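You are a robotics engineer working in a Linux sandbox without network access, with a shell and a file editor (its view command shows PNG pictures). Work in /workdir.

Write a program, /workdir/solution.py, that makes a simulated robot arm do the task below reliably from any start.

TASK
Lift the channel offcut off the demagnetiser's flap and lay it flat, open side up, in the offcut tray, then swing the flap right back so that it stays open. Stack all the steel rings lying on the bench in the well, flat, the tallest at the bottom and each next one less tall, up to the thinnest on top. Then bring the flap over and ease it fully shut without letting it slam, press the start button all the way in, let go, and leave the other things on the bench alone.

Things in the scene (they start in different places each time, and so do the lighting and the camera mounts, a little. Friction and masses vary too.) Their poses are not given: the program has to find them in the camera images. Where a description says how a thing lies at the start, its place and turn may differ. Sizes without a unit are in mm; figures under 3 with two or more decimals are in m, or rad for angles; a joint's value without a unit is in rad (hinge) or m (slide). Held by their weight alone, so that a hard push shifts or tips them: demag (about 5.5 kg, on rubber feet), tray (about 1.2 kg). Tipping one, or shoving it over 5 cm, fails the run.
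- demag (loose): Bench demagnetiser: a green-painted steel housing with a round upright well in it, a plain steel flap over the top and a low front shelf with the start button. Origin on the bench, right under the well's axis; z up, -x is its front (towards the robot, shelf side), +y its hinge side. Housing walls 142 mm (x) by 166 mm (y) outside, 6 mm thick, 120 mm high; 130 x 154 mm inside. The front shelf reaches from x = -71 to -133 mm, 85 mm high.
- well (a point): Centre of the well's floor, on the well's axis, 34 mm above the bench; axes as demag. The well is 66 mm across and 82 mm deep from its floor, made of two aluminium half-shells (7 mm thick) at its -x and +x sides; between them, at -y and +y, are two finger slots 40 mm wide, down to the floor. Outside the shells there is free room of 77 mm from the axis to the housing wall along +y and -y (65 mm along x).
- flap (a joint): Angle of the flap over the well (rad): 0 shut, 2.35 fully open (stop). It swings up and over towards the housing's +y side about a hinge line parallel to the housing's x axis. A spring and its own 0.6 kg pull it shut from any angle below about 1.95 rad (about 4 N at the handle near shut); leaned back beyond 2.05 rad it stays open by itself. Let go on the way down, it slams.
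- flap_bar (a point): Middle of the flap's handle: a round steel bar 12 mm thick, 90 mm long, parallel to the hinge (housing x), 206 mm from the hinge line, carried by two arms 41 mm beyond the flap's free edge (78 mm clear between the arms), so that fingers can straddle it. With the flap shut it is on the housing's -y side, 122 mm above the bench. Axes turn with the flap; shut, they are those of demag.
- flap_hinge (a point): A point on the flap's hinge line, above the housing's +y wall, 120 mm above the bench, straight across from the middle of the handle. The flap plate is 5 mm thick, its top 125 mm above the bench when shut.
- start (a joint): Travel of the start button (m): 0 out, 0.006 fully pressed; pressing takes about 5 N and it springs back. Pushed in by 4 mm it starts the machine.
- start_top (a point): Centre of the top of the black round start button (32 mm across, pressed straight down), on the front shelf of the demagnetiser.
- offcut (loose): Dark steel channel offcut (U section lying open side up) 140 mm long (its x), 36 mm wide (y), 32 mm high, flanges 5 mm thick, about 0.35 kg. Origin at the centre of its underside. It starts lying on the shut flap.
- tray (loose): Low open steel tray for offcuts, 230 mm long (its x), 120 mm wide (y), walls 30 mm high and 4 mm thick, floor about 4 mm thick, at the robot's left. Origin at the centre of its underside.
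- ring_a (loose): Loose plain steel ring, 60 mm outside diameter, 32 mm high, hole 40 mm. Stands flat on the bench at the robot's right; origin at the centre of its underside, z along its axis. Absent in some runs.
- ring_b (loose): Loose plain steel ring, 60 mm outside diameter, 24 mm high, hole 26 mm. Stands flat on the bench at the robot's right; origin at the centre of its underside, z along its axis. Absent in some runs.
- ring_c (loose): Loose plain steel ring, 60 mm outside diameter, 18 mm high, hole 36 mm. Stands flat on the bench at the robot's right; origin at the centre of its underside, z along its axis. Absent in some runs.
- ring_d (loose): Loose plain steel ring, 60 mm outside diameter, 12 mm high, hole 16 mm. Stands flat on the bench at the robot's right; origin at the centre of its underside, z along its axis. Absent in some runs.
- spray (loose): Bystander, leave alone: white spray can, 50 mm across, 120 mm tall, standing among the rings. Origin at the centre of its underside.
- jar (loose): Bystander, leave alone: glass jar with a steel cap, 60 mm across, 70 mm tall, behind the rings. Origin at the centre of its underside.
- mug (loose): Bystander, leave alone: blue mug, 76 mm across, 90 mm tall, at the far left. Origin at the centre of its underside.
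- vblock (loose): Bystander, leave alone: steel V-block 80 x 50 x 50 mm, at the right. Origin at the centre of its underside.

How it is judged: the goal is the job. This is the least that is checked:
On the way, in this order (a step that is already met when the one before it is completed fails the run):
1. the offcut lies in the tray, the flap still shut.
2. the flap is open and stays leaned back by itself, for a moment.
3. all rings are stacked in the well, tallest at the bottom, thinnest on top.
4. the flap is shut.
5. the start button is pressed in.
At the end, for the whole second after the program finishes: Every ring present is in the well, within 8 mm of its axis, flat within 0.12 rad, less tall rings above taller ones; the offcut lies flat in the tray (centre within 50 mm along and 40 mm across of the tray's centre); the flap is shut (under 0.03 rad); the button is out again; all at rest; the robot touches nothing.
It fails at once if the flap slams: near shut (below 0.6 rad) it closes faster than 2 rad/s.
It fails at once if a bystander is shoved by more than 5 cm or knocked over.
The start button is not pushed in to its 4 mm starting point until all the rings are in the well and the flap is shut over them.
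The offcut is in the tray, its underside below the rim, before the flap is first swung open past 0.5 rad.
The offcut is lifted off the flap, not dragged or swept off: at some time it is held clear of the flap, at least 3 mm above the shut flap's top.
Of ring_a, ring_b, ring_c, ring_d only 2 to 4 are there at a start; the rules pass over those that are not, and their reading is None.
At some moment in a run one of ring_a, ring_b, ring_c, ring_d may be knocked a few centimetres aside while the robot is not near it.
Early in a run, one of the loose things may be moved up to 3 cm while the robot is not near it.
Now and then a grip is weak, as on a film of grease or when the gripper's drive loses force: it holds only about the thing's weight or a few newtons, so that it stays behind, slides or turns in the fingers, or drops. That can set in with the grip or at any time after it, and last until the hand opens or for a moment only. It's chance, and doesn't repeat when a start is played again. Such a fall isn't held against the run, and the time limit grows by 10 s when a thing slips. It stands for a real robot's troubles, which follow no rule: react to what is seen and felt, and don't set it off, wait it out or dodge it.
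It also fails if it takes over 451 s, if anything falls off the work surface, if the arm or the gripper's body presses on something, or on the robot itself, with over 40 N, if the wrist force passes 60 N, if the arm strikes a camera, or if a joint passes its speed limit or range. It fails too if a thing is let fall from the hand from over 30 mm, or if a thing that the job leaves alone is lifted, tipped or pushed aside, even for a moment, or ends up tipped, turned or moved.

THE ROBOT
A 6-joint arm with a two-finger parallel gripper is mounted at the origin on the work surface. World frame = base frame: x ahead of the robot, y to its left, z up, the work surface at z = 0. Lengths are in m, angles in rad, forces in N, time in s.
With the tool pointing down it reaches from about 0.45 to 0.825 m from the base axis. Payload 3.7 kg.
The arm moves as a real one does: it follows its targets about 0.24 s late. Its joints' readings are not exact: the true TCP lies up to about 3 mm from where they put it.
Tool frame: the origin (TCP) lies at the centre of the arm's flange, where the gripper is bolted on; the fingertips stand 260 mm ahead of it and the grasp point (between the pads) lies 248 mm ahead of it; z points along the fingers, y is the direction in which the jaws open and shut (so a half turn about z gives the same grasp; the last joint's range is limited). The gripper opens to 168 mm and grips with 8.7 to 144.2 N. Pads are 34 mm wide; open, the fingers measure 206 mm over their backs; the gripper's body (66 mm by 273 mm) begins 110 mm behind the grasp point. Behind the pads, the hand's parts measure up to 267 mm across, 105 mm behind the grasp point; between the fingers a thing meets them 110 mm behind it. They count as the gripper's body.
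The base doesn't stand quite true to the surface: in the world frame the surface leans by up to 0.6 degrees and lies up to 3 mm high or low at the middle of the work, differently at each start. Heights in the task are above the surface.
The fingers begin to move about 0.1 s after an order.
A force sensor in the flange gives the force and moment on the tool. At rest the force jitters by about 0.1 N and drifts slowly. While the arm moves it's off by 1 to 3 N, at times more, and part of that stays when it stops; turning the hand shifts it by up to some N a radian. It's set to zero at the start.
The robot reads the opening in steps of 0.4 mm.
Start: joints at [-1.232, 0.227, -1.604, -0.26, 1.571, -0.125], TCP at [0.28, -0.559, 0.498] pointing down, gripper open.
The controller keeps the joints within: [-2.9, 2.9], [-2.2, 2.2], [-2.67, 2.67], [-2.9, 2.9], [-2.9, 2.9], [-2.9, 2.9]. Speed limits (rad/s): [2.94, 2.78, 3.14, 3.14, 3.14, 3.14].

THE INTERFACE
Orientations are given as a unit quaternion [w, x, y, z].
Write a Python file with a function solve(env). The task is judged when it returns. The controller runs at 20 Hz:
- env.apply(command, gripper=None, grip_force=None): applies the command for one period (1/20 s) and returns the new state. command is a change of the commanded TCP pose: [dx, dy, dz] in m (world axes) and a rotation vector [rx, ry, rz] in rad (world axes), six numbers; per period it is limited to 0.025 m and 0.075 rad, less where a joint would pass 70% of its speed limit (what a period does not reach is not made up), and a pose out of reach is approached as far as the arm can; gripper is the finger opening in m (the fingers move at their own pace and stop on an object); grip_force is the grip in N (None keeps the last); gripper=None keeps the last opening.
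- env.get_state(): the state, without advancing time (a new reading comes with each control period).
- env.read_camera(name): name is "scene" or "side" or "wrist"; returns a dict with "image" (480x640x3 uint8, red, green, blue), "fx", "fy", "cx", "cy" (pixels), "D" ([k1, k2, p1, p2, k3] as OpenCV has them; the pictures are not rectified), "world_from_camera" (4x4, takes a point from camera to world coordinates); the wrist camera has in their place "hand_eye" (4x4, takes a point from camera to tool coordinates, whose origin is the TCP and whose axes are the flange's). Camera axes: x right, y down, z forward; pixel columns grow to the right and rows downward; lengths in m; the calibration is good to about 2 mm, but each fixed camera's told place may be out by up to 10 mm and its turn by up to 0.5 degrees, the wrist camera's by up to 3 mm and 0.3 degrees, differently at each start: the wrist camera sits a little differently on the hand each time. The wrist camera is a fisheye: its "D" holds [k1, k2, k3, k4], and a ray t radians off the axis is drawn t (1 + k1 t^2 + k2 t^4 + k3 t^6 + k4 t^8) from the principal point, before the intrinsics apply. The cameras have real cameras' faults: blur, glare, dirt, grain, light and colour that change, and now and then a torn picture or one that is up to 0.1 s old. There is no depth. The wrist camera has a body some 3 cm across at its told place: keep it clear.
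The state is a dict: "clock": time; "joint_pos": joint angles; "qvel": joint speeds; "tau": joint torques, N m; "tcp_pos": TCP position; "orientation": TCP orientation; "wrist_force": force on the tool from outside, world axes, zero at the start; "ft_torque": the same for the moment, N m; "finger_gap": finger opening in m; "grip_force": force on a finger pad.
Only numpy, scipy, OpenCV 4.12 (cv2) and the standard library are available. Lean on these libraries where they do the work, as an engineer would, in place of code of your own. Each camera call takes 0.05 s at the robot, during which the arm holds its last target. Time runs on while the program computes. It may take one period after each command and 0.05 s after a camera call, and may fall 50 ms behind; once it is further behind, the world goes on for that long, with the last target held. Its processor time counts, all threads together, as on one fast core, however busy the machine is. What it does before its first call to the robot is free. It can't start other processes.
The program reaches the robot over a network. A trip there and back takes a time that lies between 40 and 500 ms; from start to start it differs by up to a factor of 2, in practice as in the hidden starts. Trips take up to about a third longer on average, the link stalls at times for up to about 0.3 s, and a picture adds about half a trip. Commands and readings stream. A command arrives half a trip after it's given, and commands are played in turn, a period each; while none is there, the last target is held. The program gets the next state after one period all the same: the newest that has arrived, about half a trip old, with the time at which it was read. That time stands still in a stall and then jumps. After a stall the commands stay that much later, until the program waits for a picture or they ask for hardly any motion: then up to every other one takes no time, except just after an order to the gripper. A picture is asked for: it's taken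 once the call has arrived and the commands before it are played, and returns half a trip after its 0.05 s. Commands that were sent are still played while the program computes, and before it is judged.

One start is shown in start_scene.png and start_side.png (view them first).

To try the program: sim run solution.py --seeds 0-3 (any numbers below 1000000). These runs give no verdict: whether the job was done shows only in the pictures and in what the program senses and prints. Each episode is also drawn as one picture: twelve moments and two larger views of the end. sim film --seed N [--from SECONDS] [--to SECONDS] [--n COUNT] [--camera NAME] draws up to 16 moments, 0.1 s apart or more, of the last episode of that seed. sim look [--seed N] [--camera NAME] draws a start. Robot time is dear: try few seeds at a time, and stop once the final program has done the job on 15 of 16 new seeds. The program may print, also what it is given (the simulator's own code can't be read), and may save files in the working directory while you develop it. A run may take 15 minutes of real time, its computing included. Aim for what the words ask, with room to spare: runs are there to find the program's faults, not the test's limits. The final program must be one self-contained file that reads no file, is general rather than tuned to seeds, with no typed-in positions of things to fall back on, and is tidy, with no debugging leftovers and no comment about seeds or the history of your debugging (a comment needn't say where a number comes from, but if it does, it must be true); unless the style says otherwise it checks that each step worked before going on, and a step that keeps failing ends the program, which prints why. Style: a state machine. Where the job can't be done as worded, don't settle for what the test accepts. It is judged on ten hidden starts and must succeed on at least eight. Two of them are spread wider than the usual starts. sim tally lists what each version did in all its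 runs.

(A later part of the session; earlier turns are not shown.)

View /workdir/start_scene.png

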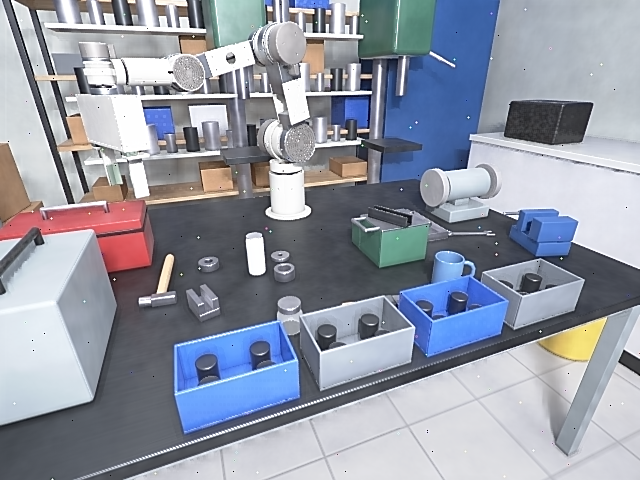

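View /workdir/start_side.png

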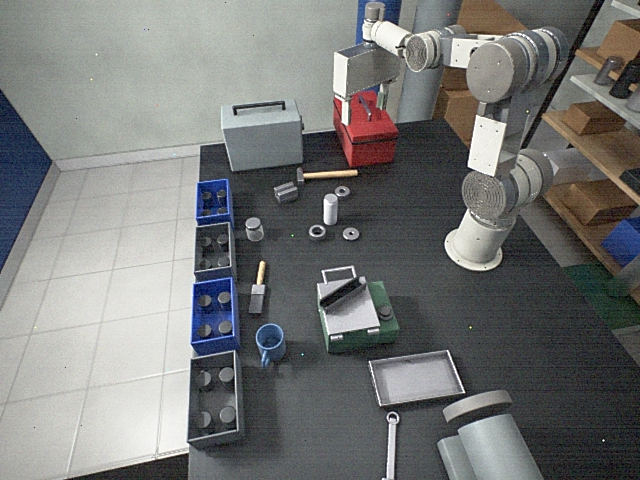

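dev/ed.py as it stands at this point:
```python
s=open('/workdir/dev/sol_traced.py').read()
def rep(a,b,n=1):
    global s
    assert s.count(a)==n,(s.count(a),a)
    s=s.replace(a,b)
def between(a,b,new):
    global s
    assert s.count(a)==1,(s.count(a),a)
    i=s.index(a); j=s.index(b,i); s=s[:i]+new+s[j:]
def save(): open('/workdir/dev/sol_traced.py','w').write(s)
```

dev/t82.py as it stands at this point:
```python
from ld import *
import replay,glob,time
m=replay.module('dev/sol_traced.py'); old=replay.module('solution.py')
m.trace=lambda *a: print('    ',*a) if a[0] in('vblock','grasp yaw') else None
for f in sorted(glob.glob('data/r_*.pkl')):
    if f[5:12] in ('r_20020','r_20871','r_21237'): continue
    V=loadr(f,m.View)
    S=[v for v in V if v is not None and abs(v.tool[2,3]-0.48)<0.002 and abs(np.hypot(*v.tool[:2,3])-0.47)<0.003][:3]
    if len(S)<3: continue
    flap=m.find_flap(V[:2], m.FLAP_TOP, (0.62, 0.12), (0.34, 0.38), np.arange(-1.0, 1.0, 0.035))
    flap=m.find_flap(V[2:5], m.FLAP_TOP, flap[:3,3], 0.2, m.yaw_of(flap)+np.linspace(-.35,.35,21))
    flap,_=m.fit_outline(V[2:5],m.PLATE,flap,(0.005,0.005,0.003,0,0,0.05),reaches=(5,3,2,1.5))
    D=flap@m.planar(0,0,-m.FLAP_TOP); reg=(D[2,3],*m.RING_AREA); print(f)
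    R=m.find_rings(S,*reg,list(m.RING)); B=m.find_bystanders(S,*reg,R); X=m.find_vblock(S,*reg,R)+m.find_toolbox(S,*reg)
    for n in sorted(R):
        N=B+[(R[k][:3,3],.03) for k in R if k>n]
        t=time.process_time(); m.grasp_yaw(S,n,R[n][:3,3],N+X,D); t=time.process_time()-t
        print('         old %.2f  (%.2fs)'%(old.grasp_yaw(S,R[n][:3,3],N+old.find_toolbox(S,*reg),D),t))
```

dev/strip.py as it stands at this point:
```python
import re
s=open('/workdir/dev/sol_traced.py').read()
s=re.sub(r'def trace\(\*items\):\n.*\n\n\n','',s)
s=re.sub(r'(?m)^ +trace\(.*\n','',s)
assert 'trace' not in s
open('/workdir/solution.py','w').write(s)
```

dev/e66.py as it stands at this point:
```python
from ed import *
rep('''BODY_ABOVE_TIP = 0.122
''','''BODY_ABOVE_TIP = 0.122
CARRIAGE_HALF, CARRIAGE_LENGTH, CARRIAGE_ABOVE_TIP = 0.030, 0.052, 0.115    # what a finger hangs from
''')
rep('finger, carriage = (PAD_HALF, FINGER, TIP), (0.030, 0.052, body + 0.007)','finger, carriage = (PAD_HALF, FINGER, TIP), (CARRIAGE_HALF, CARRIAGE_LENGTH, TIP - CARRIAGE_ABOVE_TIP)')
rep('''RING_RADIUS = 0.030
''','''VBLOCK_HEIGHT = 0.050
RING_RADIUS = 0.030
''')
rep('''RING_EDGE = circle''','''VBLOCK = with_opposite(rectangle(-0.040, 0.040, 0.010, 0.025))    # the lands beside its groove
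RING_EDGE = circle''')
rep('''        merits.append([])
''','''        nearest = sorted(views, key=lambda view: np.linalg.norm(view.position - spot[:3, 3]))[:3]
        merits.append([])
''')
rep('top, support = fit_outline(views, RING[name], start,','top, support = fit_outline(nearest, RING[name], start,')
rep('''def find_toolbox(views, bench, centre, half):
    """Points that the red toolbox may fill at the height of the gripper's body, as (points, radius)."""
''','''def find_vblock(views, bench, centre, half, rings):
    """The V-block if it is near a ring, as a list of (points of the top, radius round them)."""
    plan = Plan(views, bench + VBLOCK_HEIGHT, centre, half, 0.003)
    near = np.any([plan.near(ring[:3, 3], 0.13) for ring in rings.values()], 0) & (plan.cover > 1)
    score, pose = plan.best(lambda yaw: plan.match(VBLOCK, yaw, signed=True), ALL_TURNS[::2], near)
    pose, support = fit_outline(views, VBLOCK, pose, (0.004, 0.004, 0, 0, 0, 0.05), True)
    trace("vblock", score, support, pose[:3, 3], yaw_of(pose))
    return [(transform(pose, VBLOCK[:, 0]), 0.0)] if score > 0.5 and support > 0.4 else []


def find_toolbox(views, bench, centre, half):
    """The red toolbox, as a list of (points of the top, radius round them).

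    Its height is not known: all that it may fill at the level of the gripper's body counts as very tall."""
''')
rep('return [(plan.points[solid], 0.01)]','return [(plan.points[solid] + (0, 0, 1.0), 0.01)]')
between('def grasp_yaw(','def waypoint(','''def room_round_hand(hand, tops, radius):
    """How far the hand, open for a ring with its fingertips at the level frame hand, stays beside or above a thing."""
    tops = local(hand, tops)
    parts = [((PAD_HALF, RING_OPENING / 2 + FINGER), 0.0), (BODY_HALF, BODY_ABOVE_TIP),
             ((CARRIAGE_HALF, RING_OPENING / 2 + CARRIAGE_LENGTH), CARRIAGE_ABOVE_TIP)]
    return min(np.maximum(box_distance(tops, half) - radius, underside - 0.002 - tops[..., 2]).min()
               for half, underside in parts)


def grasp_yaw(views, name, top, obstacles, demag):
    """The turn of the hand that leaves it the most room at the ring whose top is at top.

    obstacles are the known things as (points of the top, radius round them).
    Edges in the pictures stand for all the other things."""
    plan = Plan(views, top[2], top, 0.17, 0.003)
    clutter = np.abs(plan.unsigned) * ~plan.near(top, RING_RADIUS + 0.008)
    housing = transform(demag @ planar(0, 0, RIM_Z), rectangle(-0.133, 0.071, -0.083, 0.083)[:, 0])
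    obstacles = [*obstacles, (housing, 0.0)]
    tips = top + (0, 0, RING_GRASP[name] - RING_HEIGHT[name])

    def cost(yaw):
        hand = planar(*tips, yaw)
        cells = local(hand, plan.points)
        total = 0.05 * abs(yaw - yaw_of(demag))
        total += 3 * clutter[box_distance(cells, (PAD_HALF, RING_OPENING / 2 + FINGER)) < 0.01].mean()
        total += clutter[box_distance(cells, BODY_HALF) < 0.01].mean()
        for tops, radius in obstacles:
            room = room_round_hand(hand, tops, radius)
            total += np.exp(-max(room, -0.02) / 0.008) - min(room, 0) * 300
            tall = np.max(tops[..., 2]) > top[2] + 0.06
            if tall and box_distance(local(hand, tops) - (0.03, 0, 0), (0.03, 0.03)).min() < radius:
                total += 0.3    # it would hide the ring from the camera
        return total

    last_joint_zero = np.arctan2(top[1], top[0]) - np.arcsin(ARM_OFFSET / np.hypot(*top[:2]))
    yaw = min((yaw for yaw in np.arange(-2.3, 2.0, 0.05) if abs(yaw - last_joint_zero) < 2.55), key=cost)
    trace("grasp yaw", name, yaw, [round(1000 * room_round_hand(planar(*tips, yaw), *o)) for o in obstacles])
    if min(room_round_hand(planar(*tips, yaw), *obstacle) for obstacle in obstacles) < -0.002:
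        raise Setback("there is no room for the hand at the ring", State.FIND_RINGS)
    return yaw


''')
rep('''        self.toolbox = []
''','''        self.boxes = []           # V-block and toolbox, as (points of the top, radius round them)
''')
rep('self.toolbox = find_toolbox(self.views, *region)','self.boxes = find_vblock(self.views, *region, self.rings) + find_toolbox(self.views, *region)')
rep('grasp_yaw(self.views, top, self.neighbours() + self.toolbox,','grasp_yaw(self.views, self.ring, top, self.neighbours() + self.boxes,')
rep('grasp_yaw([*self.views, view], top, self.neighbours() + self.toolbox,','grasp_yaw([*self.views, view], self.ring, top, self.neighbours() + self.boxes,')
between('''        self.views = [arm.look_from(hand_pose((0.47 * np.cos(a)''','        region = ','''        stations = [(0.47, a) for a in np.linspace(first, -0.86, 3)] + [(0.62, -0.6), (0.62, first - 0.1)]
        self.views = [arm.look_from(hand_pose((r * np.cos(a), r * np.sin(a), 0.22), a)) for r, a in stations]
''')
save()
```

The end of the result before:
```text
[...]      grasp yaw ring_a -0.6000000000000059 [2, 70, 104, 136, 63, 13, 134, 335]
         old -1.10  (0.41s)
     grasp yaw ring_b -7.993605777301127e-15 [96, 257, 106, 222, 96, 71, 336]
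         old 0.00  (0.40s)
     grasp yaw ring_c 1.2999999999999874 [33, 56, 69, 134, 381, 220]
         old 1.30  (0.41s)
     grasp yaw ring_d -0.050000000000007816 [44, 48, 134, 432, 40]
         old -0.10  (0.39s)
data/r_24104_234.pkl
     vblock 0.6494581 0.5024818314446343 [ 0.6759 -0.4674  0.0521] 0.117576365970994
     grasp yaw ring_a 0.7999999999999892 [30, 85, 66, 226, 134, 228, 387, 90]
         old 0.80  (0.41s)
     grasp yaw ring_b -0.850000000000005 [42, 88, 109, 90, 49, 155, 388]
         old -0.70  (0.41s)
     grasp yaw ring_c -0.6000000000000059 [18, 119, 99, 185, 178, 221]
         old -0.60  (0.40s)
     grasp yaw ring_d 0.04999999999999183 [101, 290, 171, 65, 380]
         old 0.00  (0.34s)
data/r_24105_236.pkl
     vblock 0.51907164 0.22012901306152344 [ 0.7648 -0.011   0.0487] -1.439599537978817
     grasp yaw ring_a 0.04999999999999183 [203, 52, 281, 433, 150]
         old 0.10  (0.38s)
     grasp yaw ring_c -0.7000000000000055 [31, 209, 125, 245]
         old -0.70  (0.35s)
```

```bash
cd /workdir && cat > dev/e67.py <<'E'
from ed import *
rep("VBLOCK, pose, (0.004, 0.004, 0, 0, 0, 0.05), True)","VBLOCK, pose, (0.004, 0.004, 0.003, 0, 0, 0.05), True)")
rep("if score > 0.5 and support > 0.4 else []","if score > 0.5 and support > 0.45 else []")
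rep("    tips = top + (0, 0, RING_GRASP[name] - RING_HEIGHT[name])\n","    tips = (*top[:2], demag[2, 3] + RING_GRASP[name])\n")
save()
E
python3 dev/e67.py && python3 dev/t82.py | sed 's/np.float64//g' | grep -A1 "vblock" | cut -c1-120 | grep -v '^--'; python3 dev/strip.py; awk 'length>120{print FILENAME": "FNR": "length}' solution.py
```

```text
     vblock 0.30546808 0.42826292249891496 [ 0.6448 -0.4103  0.0498] 0.2601512738540817
     grasp yaw ring_a 1.3499999999999872 [41, 164, 108, 354, 200]
     vblock 0.571439 0.28292417526245117 [ 0.7326 -0.0617  0.0514] 1.5220659077466705
     grasp yaw ring_a 1.6499999999999861 [37, 53, 154, 381, 50]
     vblock 0.8707175 0.9305555555555556 [ 0.6492 -0.4758  0.0468] 0.31781647819991027
     grasp yaw ring_a -0.9000000000000048 [83, 298, 91, 67, 46, 186, 271]
     vblock 0.4490968 0.29498722818162704 [ 0.7268 -0.0394  0.05  ] 1.4494076524113333
     grasp yaw ring_a 0.4499999999999904 [74, 49, 91, 76, 150, 471, 94]
     vblock 0.31153688 0.1755793889363607 [ 0.4863 -0.3249  0.0471] 1.1515402924826366
     grasp yaw ring_a -0.8000000000000052 [10, 91, 31, 91, 257, 243]
     vblock 0.4717825 0.4791666666666667 [ 0.6528 -0.4498  0.0439] 0.39659953380764695
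     grasp yaw ring_a -1.3000000000000034 [32, 60, 162, 119, 15, 259, 181]
     vblock 0.30275834 0.1478099955452813 [ 0.4945 -0.2541  0.0498] 1.0939797607062656
     grasp yaw ring_a -0.050000000000007816 [33, 51, 104, 317, 188]
     vblock 0.4478378 0.28969669342041016 [ 0.7462 -0.0517  0.0491] 1.5275281234887361
     grasp yaw ring_a 1.149999999999988 [118, 35, 202, 235, 59, 427, 37]
     vblock 0.32207638 0.17958225144280326 [ 0.5019 -0.5029  0.0495] 0.4066934079275356
     grasp yaw ring_a 0.8999999999999888 [232, 71, 106, 124, 327, 424, 46]
     vblock 0.6558449 0.3446585072411431 [ 0.7628 -0.0212  0.0418] -1.534581803552059
     grasp yaw ring_a 0.3999999999999906 [106, 112, 178, 67, 112, 313, 97]
     vblock 0.87152255 0.6109183099534776 [ 0.5947 -0.3643  0.0493] 0.9732602696934868
     grasp yaw ring_a -0.6000000000000059 [3, 70, 105, 136, 63, 14, 134, 335]
     vblock 0.6494581 0.7747162183125814 [ 0.6795 -0.4708  0.0453] 0.12532766103153514
     grasp yaw ring_a 0.7999999999999892 [30, 85, 66, 226, 134, 232, 387, 90]
     vblock 0.51907164 0.24658942222595215 [ 0.7672 -0.0083  0.0423] -1.4155193177099898
     grasp yaw ring_a 0.04999999999999183 [203, 53, 281, 433, 150]
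```

```bash
cd /workdir && md5sum solution.py; time sim run solution.py --seeds 204,207-209
```

```text
7647c871bf7aaff7ea4ac0b45638de69  solution.py
seed 204: ran (297.77 s, 4.98 s of it while the program computed)
  peaks (forces smoothed over 0.04 s; joint_speed as a share of its limit): {'wrist_N': 14.03, 'joint_speed': 0.51}
  printed:
    CARRY_RING: the ring slipped out of the fingers
    Done: ring_a, ring_b, ring_c, ring_d stacked, flap shut, start button pressed
seed 207: ran (271.03 s, 5.03 s of it while the program computed)
  peaks (forces smoothed over 0.04 s; joint_speed as a share of its limit): {'wrist_N': 19.78, 'joint_speed': 0.5}
  printed:
    Done: ring_a, ring_b, ring_c, ring_d stacked, flap shut, start button pressed
seed 208: ran (266.09 s, 4.28 s of it while the program computed)
  peaks (forces smoothed over 0.04 s; joint_speed as a share of its limit): {'wrist_N': 18.75, 'joint_speed': 0.46}
  printed:
    Done: ring_a, ring_b, ring_c, ring_d stacked, flap shut, start button pressed
seed 209: ran (296.33 s, 4.58 s of it while the program computed)
  peaks (forces smoothed over 0.04 s; joint_speed as a share of its limit): {'wrist_N': 20.47, 'joint_speed': 0.52}
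  printed:
    Done: ring_a, ring_b, ring_c, ring_d stacked, flap shut, start button pressed
seed 204 drawn, picture: /workdir/pics/film_44_204.png
seed 207 drawn, picture: /workdir/pics/film_44_207.png
seed 208 drawn, picture: /workdir/pics/film_44_208.png
seed 209 drawn, picture: /workdir/pics/film_44_209.png
4 run

real	11m37.981s
user	0m0.043s
sys	0m0.013s
```

```bash
cd /workdir && cat > dev/ends.py <<'E'
import sys,cv2,numpy as np
rows=[]
for f in sys.argv[1:]:
    i=cv2.imread(f); rows.append(np.hstack([cv2.resize(i[:225,:300],(600,450)),i[675:1125]]))
cv2.imwrite('/workdir/pics/m.png',np.vstack(rows))
E
python3 dev/ends.py pics/film_44_20{4,7,8,9}.png; sim tally | tail -6
```

View /workdir/pics/m.png

```text
version 16, dev/run.py: 4 runs, on seeds 111,121-122,129; peak wrist force 18 N, highest fall 0 mm, largest shift of a thing to be left alone 0 mm
version 17, solution.py: 4 runs, on seeds 200-203; peak wrist force 18 N, highest fall 0 mm, largest shift of a thing to be left alone 3 mm
version 18, dev/run.py: 4 runs, on seeds 122,203,300-301; peak wrist force 2 N, highest fall 0 mm, largest shift of a thing to be left alone 0 mm
version 19, solution.py: 4 runs, on seeds 122,204-206; peak wrist force 62 N, highest fall 0 mm, largest shift of a thing to be left alone 8 mm
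version 20, dev/run.py: 4 runs, on seeds 204,302-304; peak wrist force 3 N, highest fall 0 mm, largest shift of a thing to be left alone 1 mm
version 21, solution.py as it stands: 4 runs, on seeds 204,207-209; peak wrist force 20 N, highest fall 0 mm, largest shift of a thing to be left alone 3 mm
```

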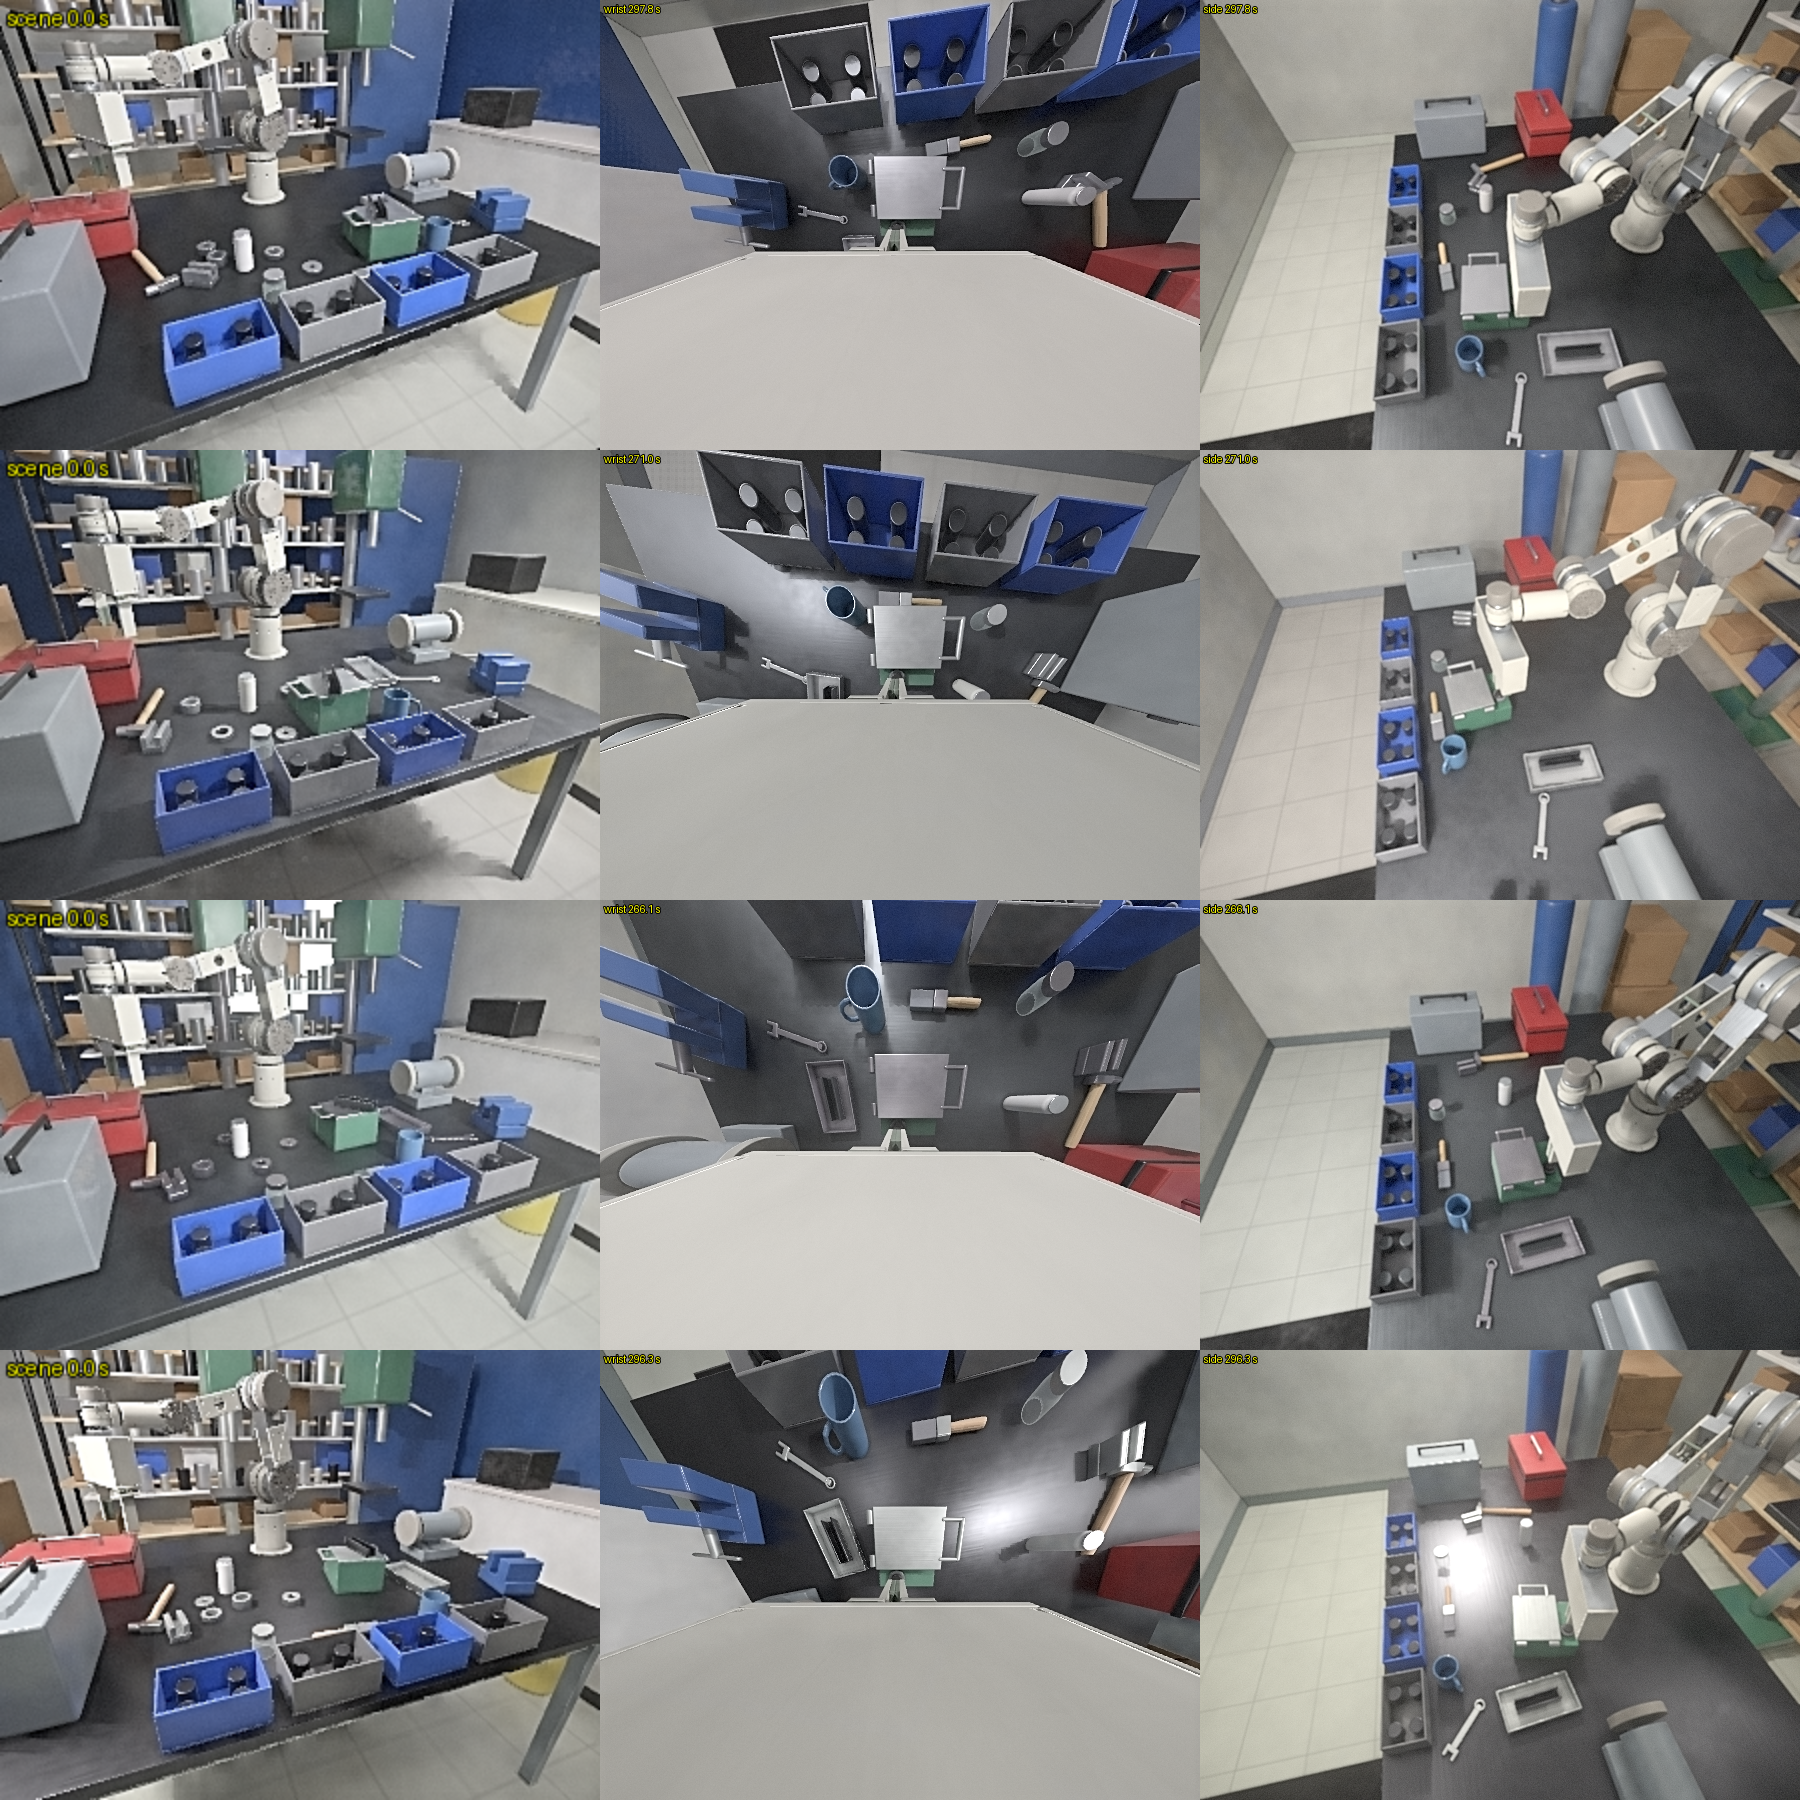

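```bash
cd /workdir && for s in 200 201 202 204 207 208 209; do sim film --seed $s --from 0 --to 240 --n 2 --camera scene; done; python3 -c "
import cv2,glob
for f in sorted(glob.glob('pics/part_*'))[-8:]: print(f,cv2.imread(f).shape)"
```

```text
picture: /workdir/pics/part_4_200.png
picture: /workdir/pics/part_5_201.png
picture: /workdir/pics/part_6_202.png
picture: /workdir/pics/part_7_204.png
picture: /workdir/pics/part_8_207.png
picture: /workdir/pics/part_9_208.png
picture: /workdir/pics/part_10_209.png
pics/part_2_204.png (900, 1200, 3)
pics/part_3_204.png (900, 1200, 3)
pics/part_4_200.png (450, 1200, 3)
pics/part_5_201.png (450, 1200, 3)
pics/part_6_202.png (450, 1200, 3)
pics/part_7_204.png (450, 1200, 3)
pics/part_8_207.png (450, 1200, 3)
pics/part_9_208.png (450, 1200, 3)
```

```bash
cd /workdir && python3 - <<'E'
import cv2,numpy as np
rows=[]
for n,s in zip(range(4,11),(200,201,202,204,207,208,209)):
    i=cv2.imread(f'pics/part_{n}_{s}.png'); a,b=i[170:340,80:540],i[170:340,680:1140]
    d=np.clip(cv2.absdiff(a,b).astype(int)*4,0,255).astype(np.uint8)
    rows.append(cv2.resize(np.hstack([a,b,d]),None,fx=1.5,fy=1.5))
cv2.imwrite('pics/m.png',np.vstack(rows))
E
```

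View /workdir/pics/m.png

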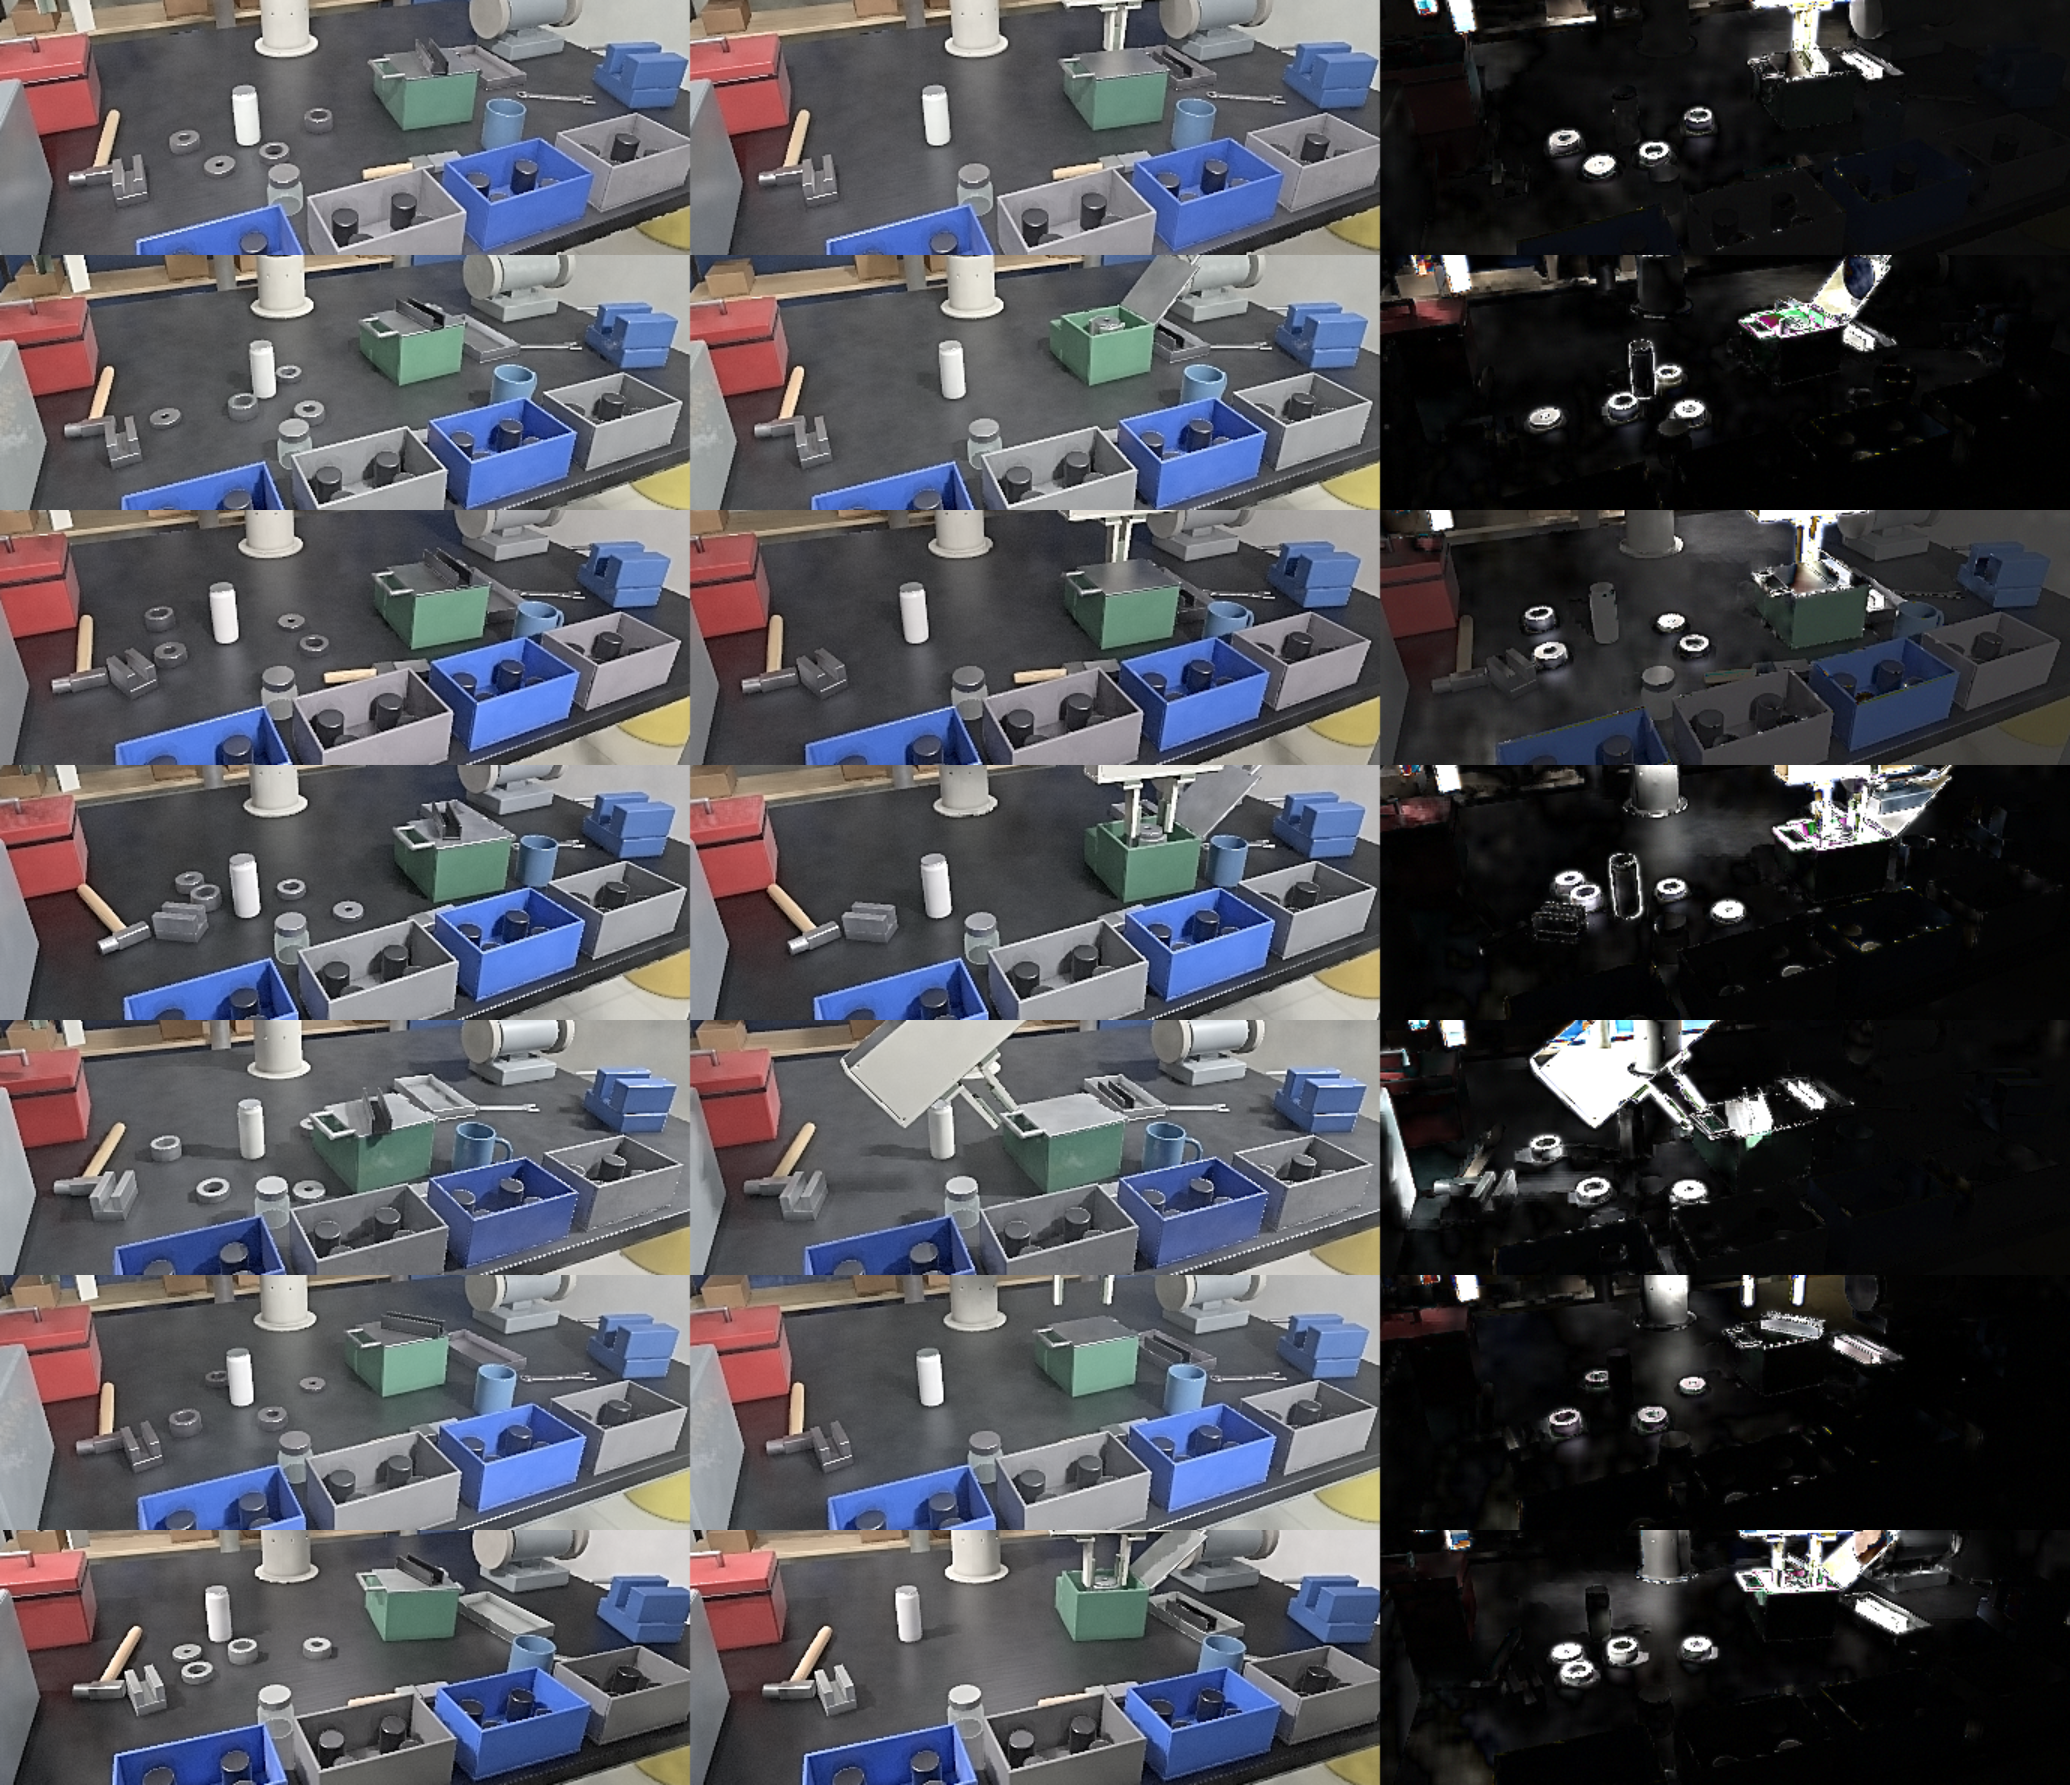

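```bash
cd /workdir && cat > dev/track.py <<'E'
import subprocess,cv2,numpy as np,sys
def frames(seed,ts):
    out=[]
    for a,b in zip(ts[::2],ts[1::2]):
        f=subprocess.run(f'sim film --seed {seed} --from {a} --to {b} --n 2 --camera scene',shell=True,capture_output=True,text=True).stdout.split()[-1]
        i=cv2.imread(f); out+=[i[:,:600],i[:,600:]]
    return out
for seed,boxes in ((201,[(244,222,266,268)]),(204,[(228,224,258,276),(178,258,222,292)])):
    ts=[0,20,40,60,80,100,120,140,160,180,200,220,240,260]; F=frames(seed,ts)
    for x0,y0,x1,y1 in boxes:
        ref=cv2.cvtColor(F[0],6)[y0:y1,x0:x1].astype(np.float32); s=''
        for t,f in zip(ts,F):
            try:
                cc,W=cv2.findTransformECC(ref,cv2.cvtColor(f,6)[y0:y1,x0:x1].astype(np.float32),np.eye(2,3,dtype=np.float32),cv2.MOTION_TRANSLATION,(3,50,1e-5),None,3)
                s+=' %d:(%.2f %.2f|%.2f)'%(t,W[0,2],W[1,2],cc)
            except Exception as e: s+=' %d:-'%t
        print(seed,s)
E
python3 dev/track.py
```

```text
201  0:(0.00 -0.00|1.00) 20:(-0.49 0.32|0.98) 40:(-0.45 0.26|0.97) 60:(-0.46 0.38|0.97) 80:(-0.50 0.32|0.98) 100:- 120:(-0.45 0.37|0.97) 140:(-0.56 0.05|0.93) 160:(-0.45 0.37|0.96) 180:(-0.47 0.35|0.97) 200:(-0.35 0.32|0.96) 220:(-0.45 0.36|0.97) 240:(-0.44 0.30|0.96) 260:(-0.47 0.35|0.97)
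204  0:(0.00 0.00|1.00) 20:(-0.01 0.01|1.00) 40:(-0.02 0.01|1.00) 60:(-0.02 0.07|1.00) 80:(-0.02 0.06|1.00) 100:(0.02 0.06|0.99) 120:(0.85 0.25|1.00) 140:(0.86 0.13|0.99) 160:(0.85 0.25|1.00) 180:(0.73 0.54|0.97) 200:(0.83 0.25|1.00) 220:(0.87 0.38|0.99) 240:(0.83 0.26|1.00) 260:(0.84 0.28|1.00)
204  0:(-0.00 -0.00|1.00) 20:(-0.03 -0.02|1.00) 40:(-0.59 0.17|0.83) 60:(-0.61 0.16|0.83) 80:(-0.60 0.20|0.83) 100:(-0.27 0.10|0.87) 120:(-0.32 0.10|0.88) 140:(-0.33 0.06|0.87) 160:(-0.30 0.15|0.85) 180:(-0.33 0.14|0.85) 200:(-0.29 0.13|0.85) 220:(-0.32 0.15|0.85) 240:(-0.29 0.13|0.85) 260:(-0.28 0.17|0.85)
```

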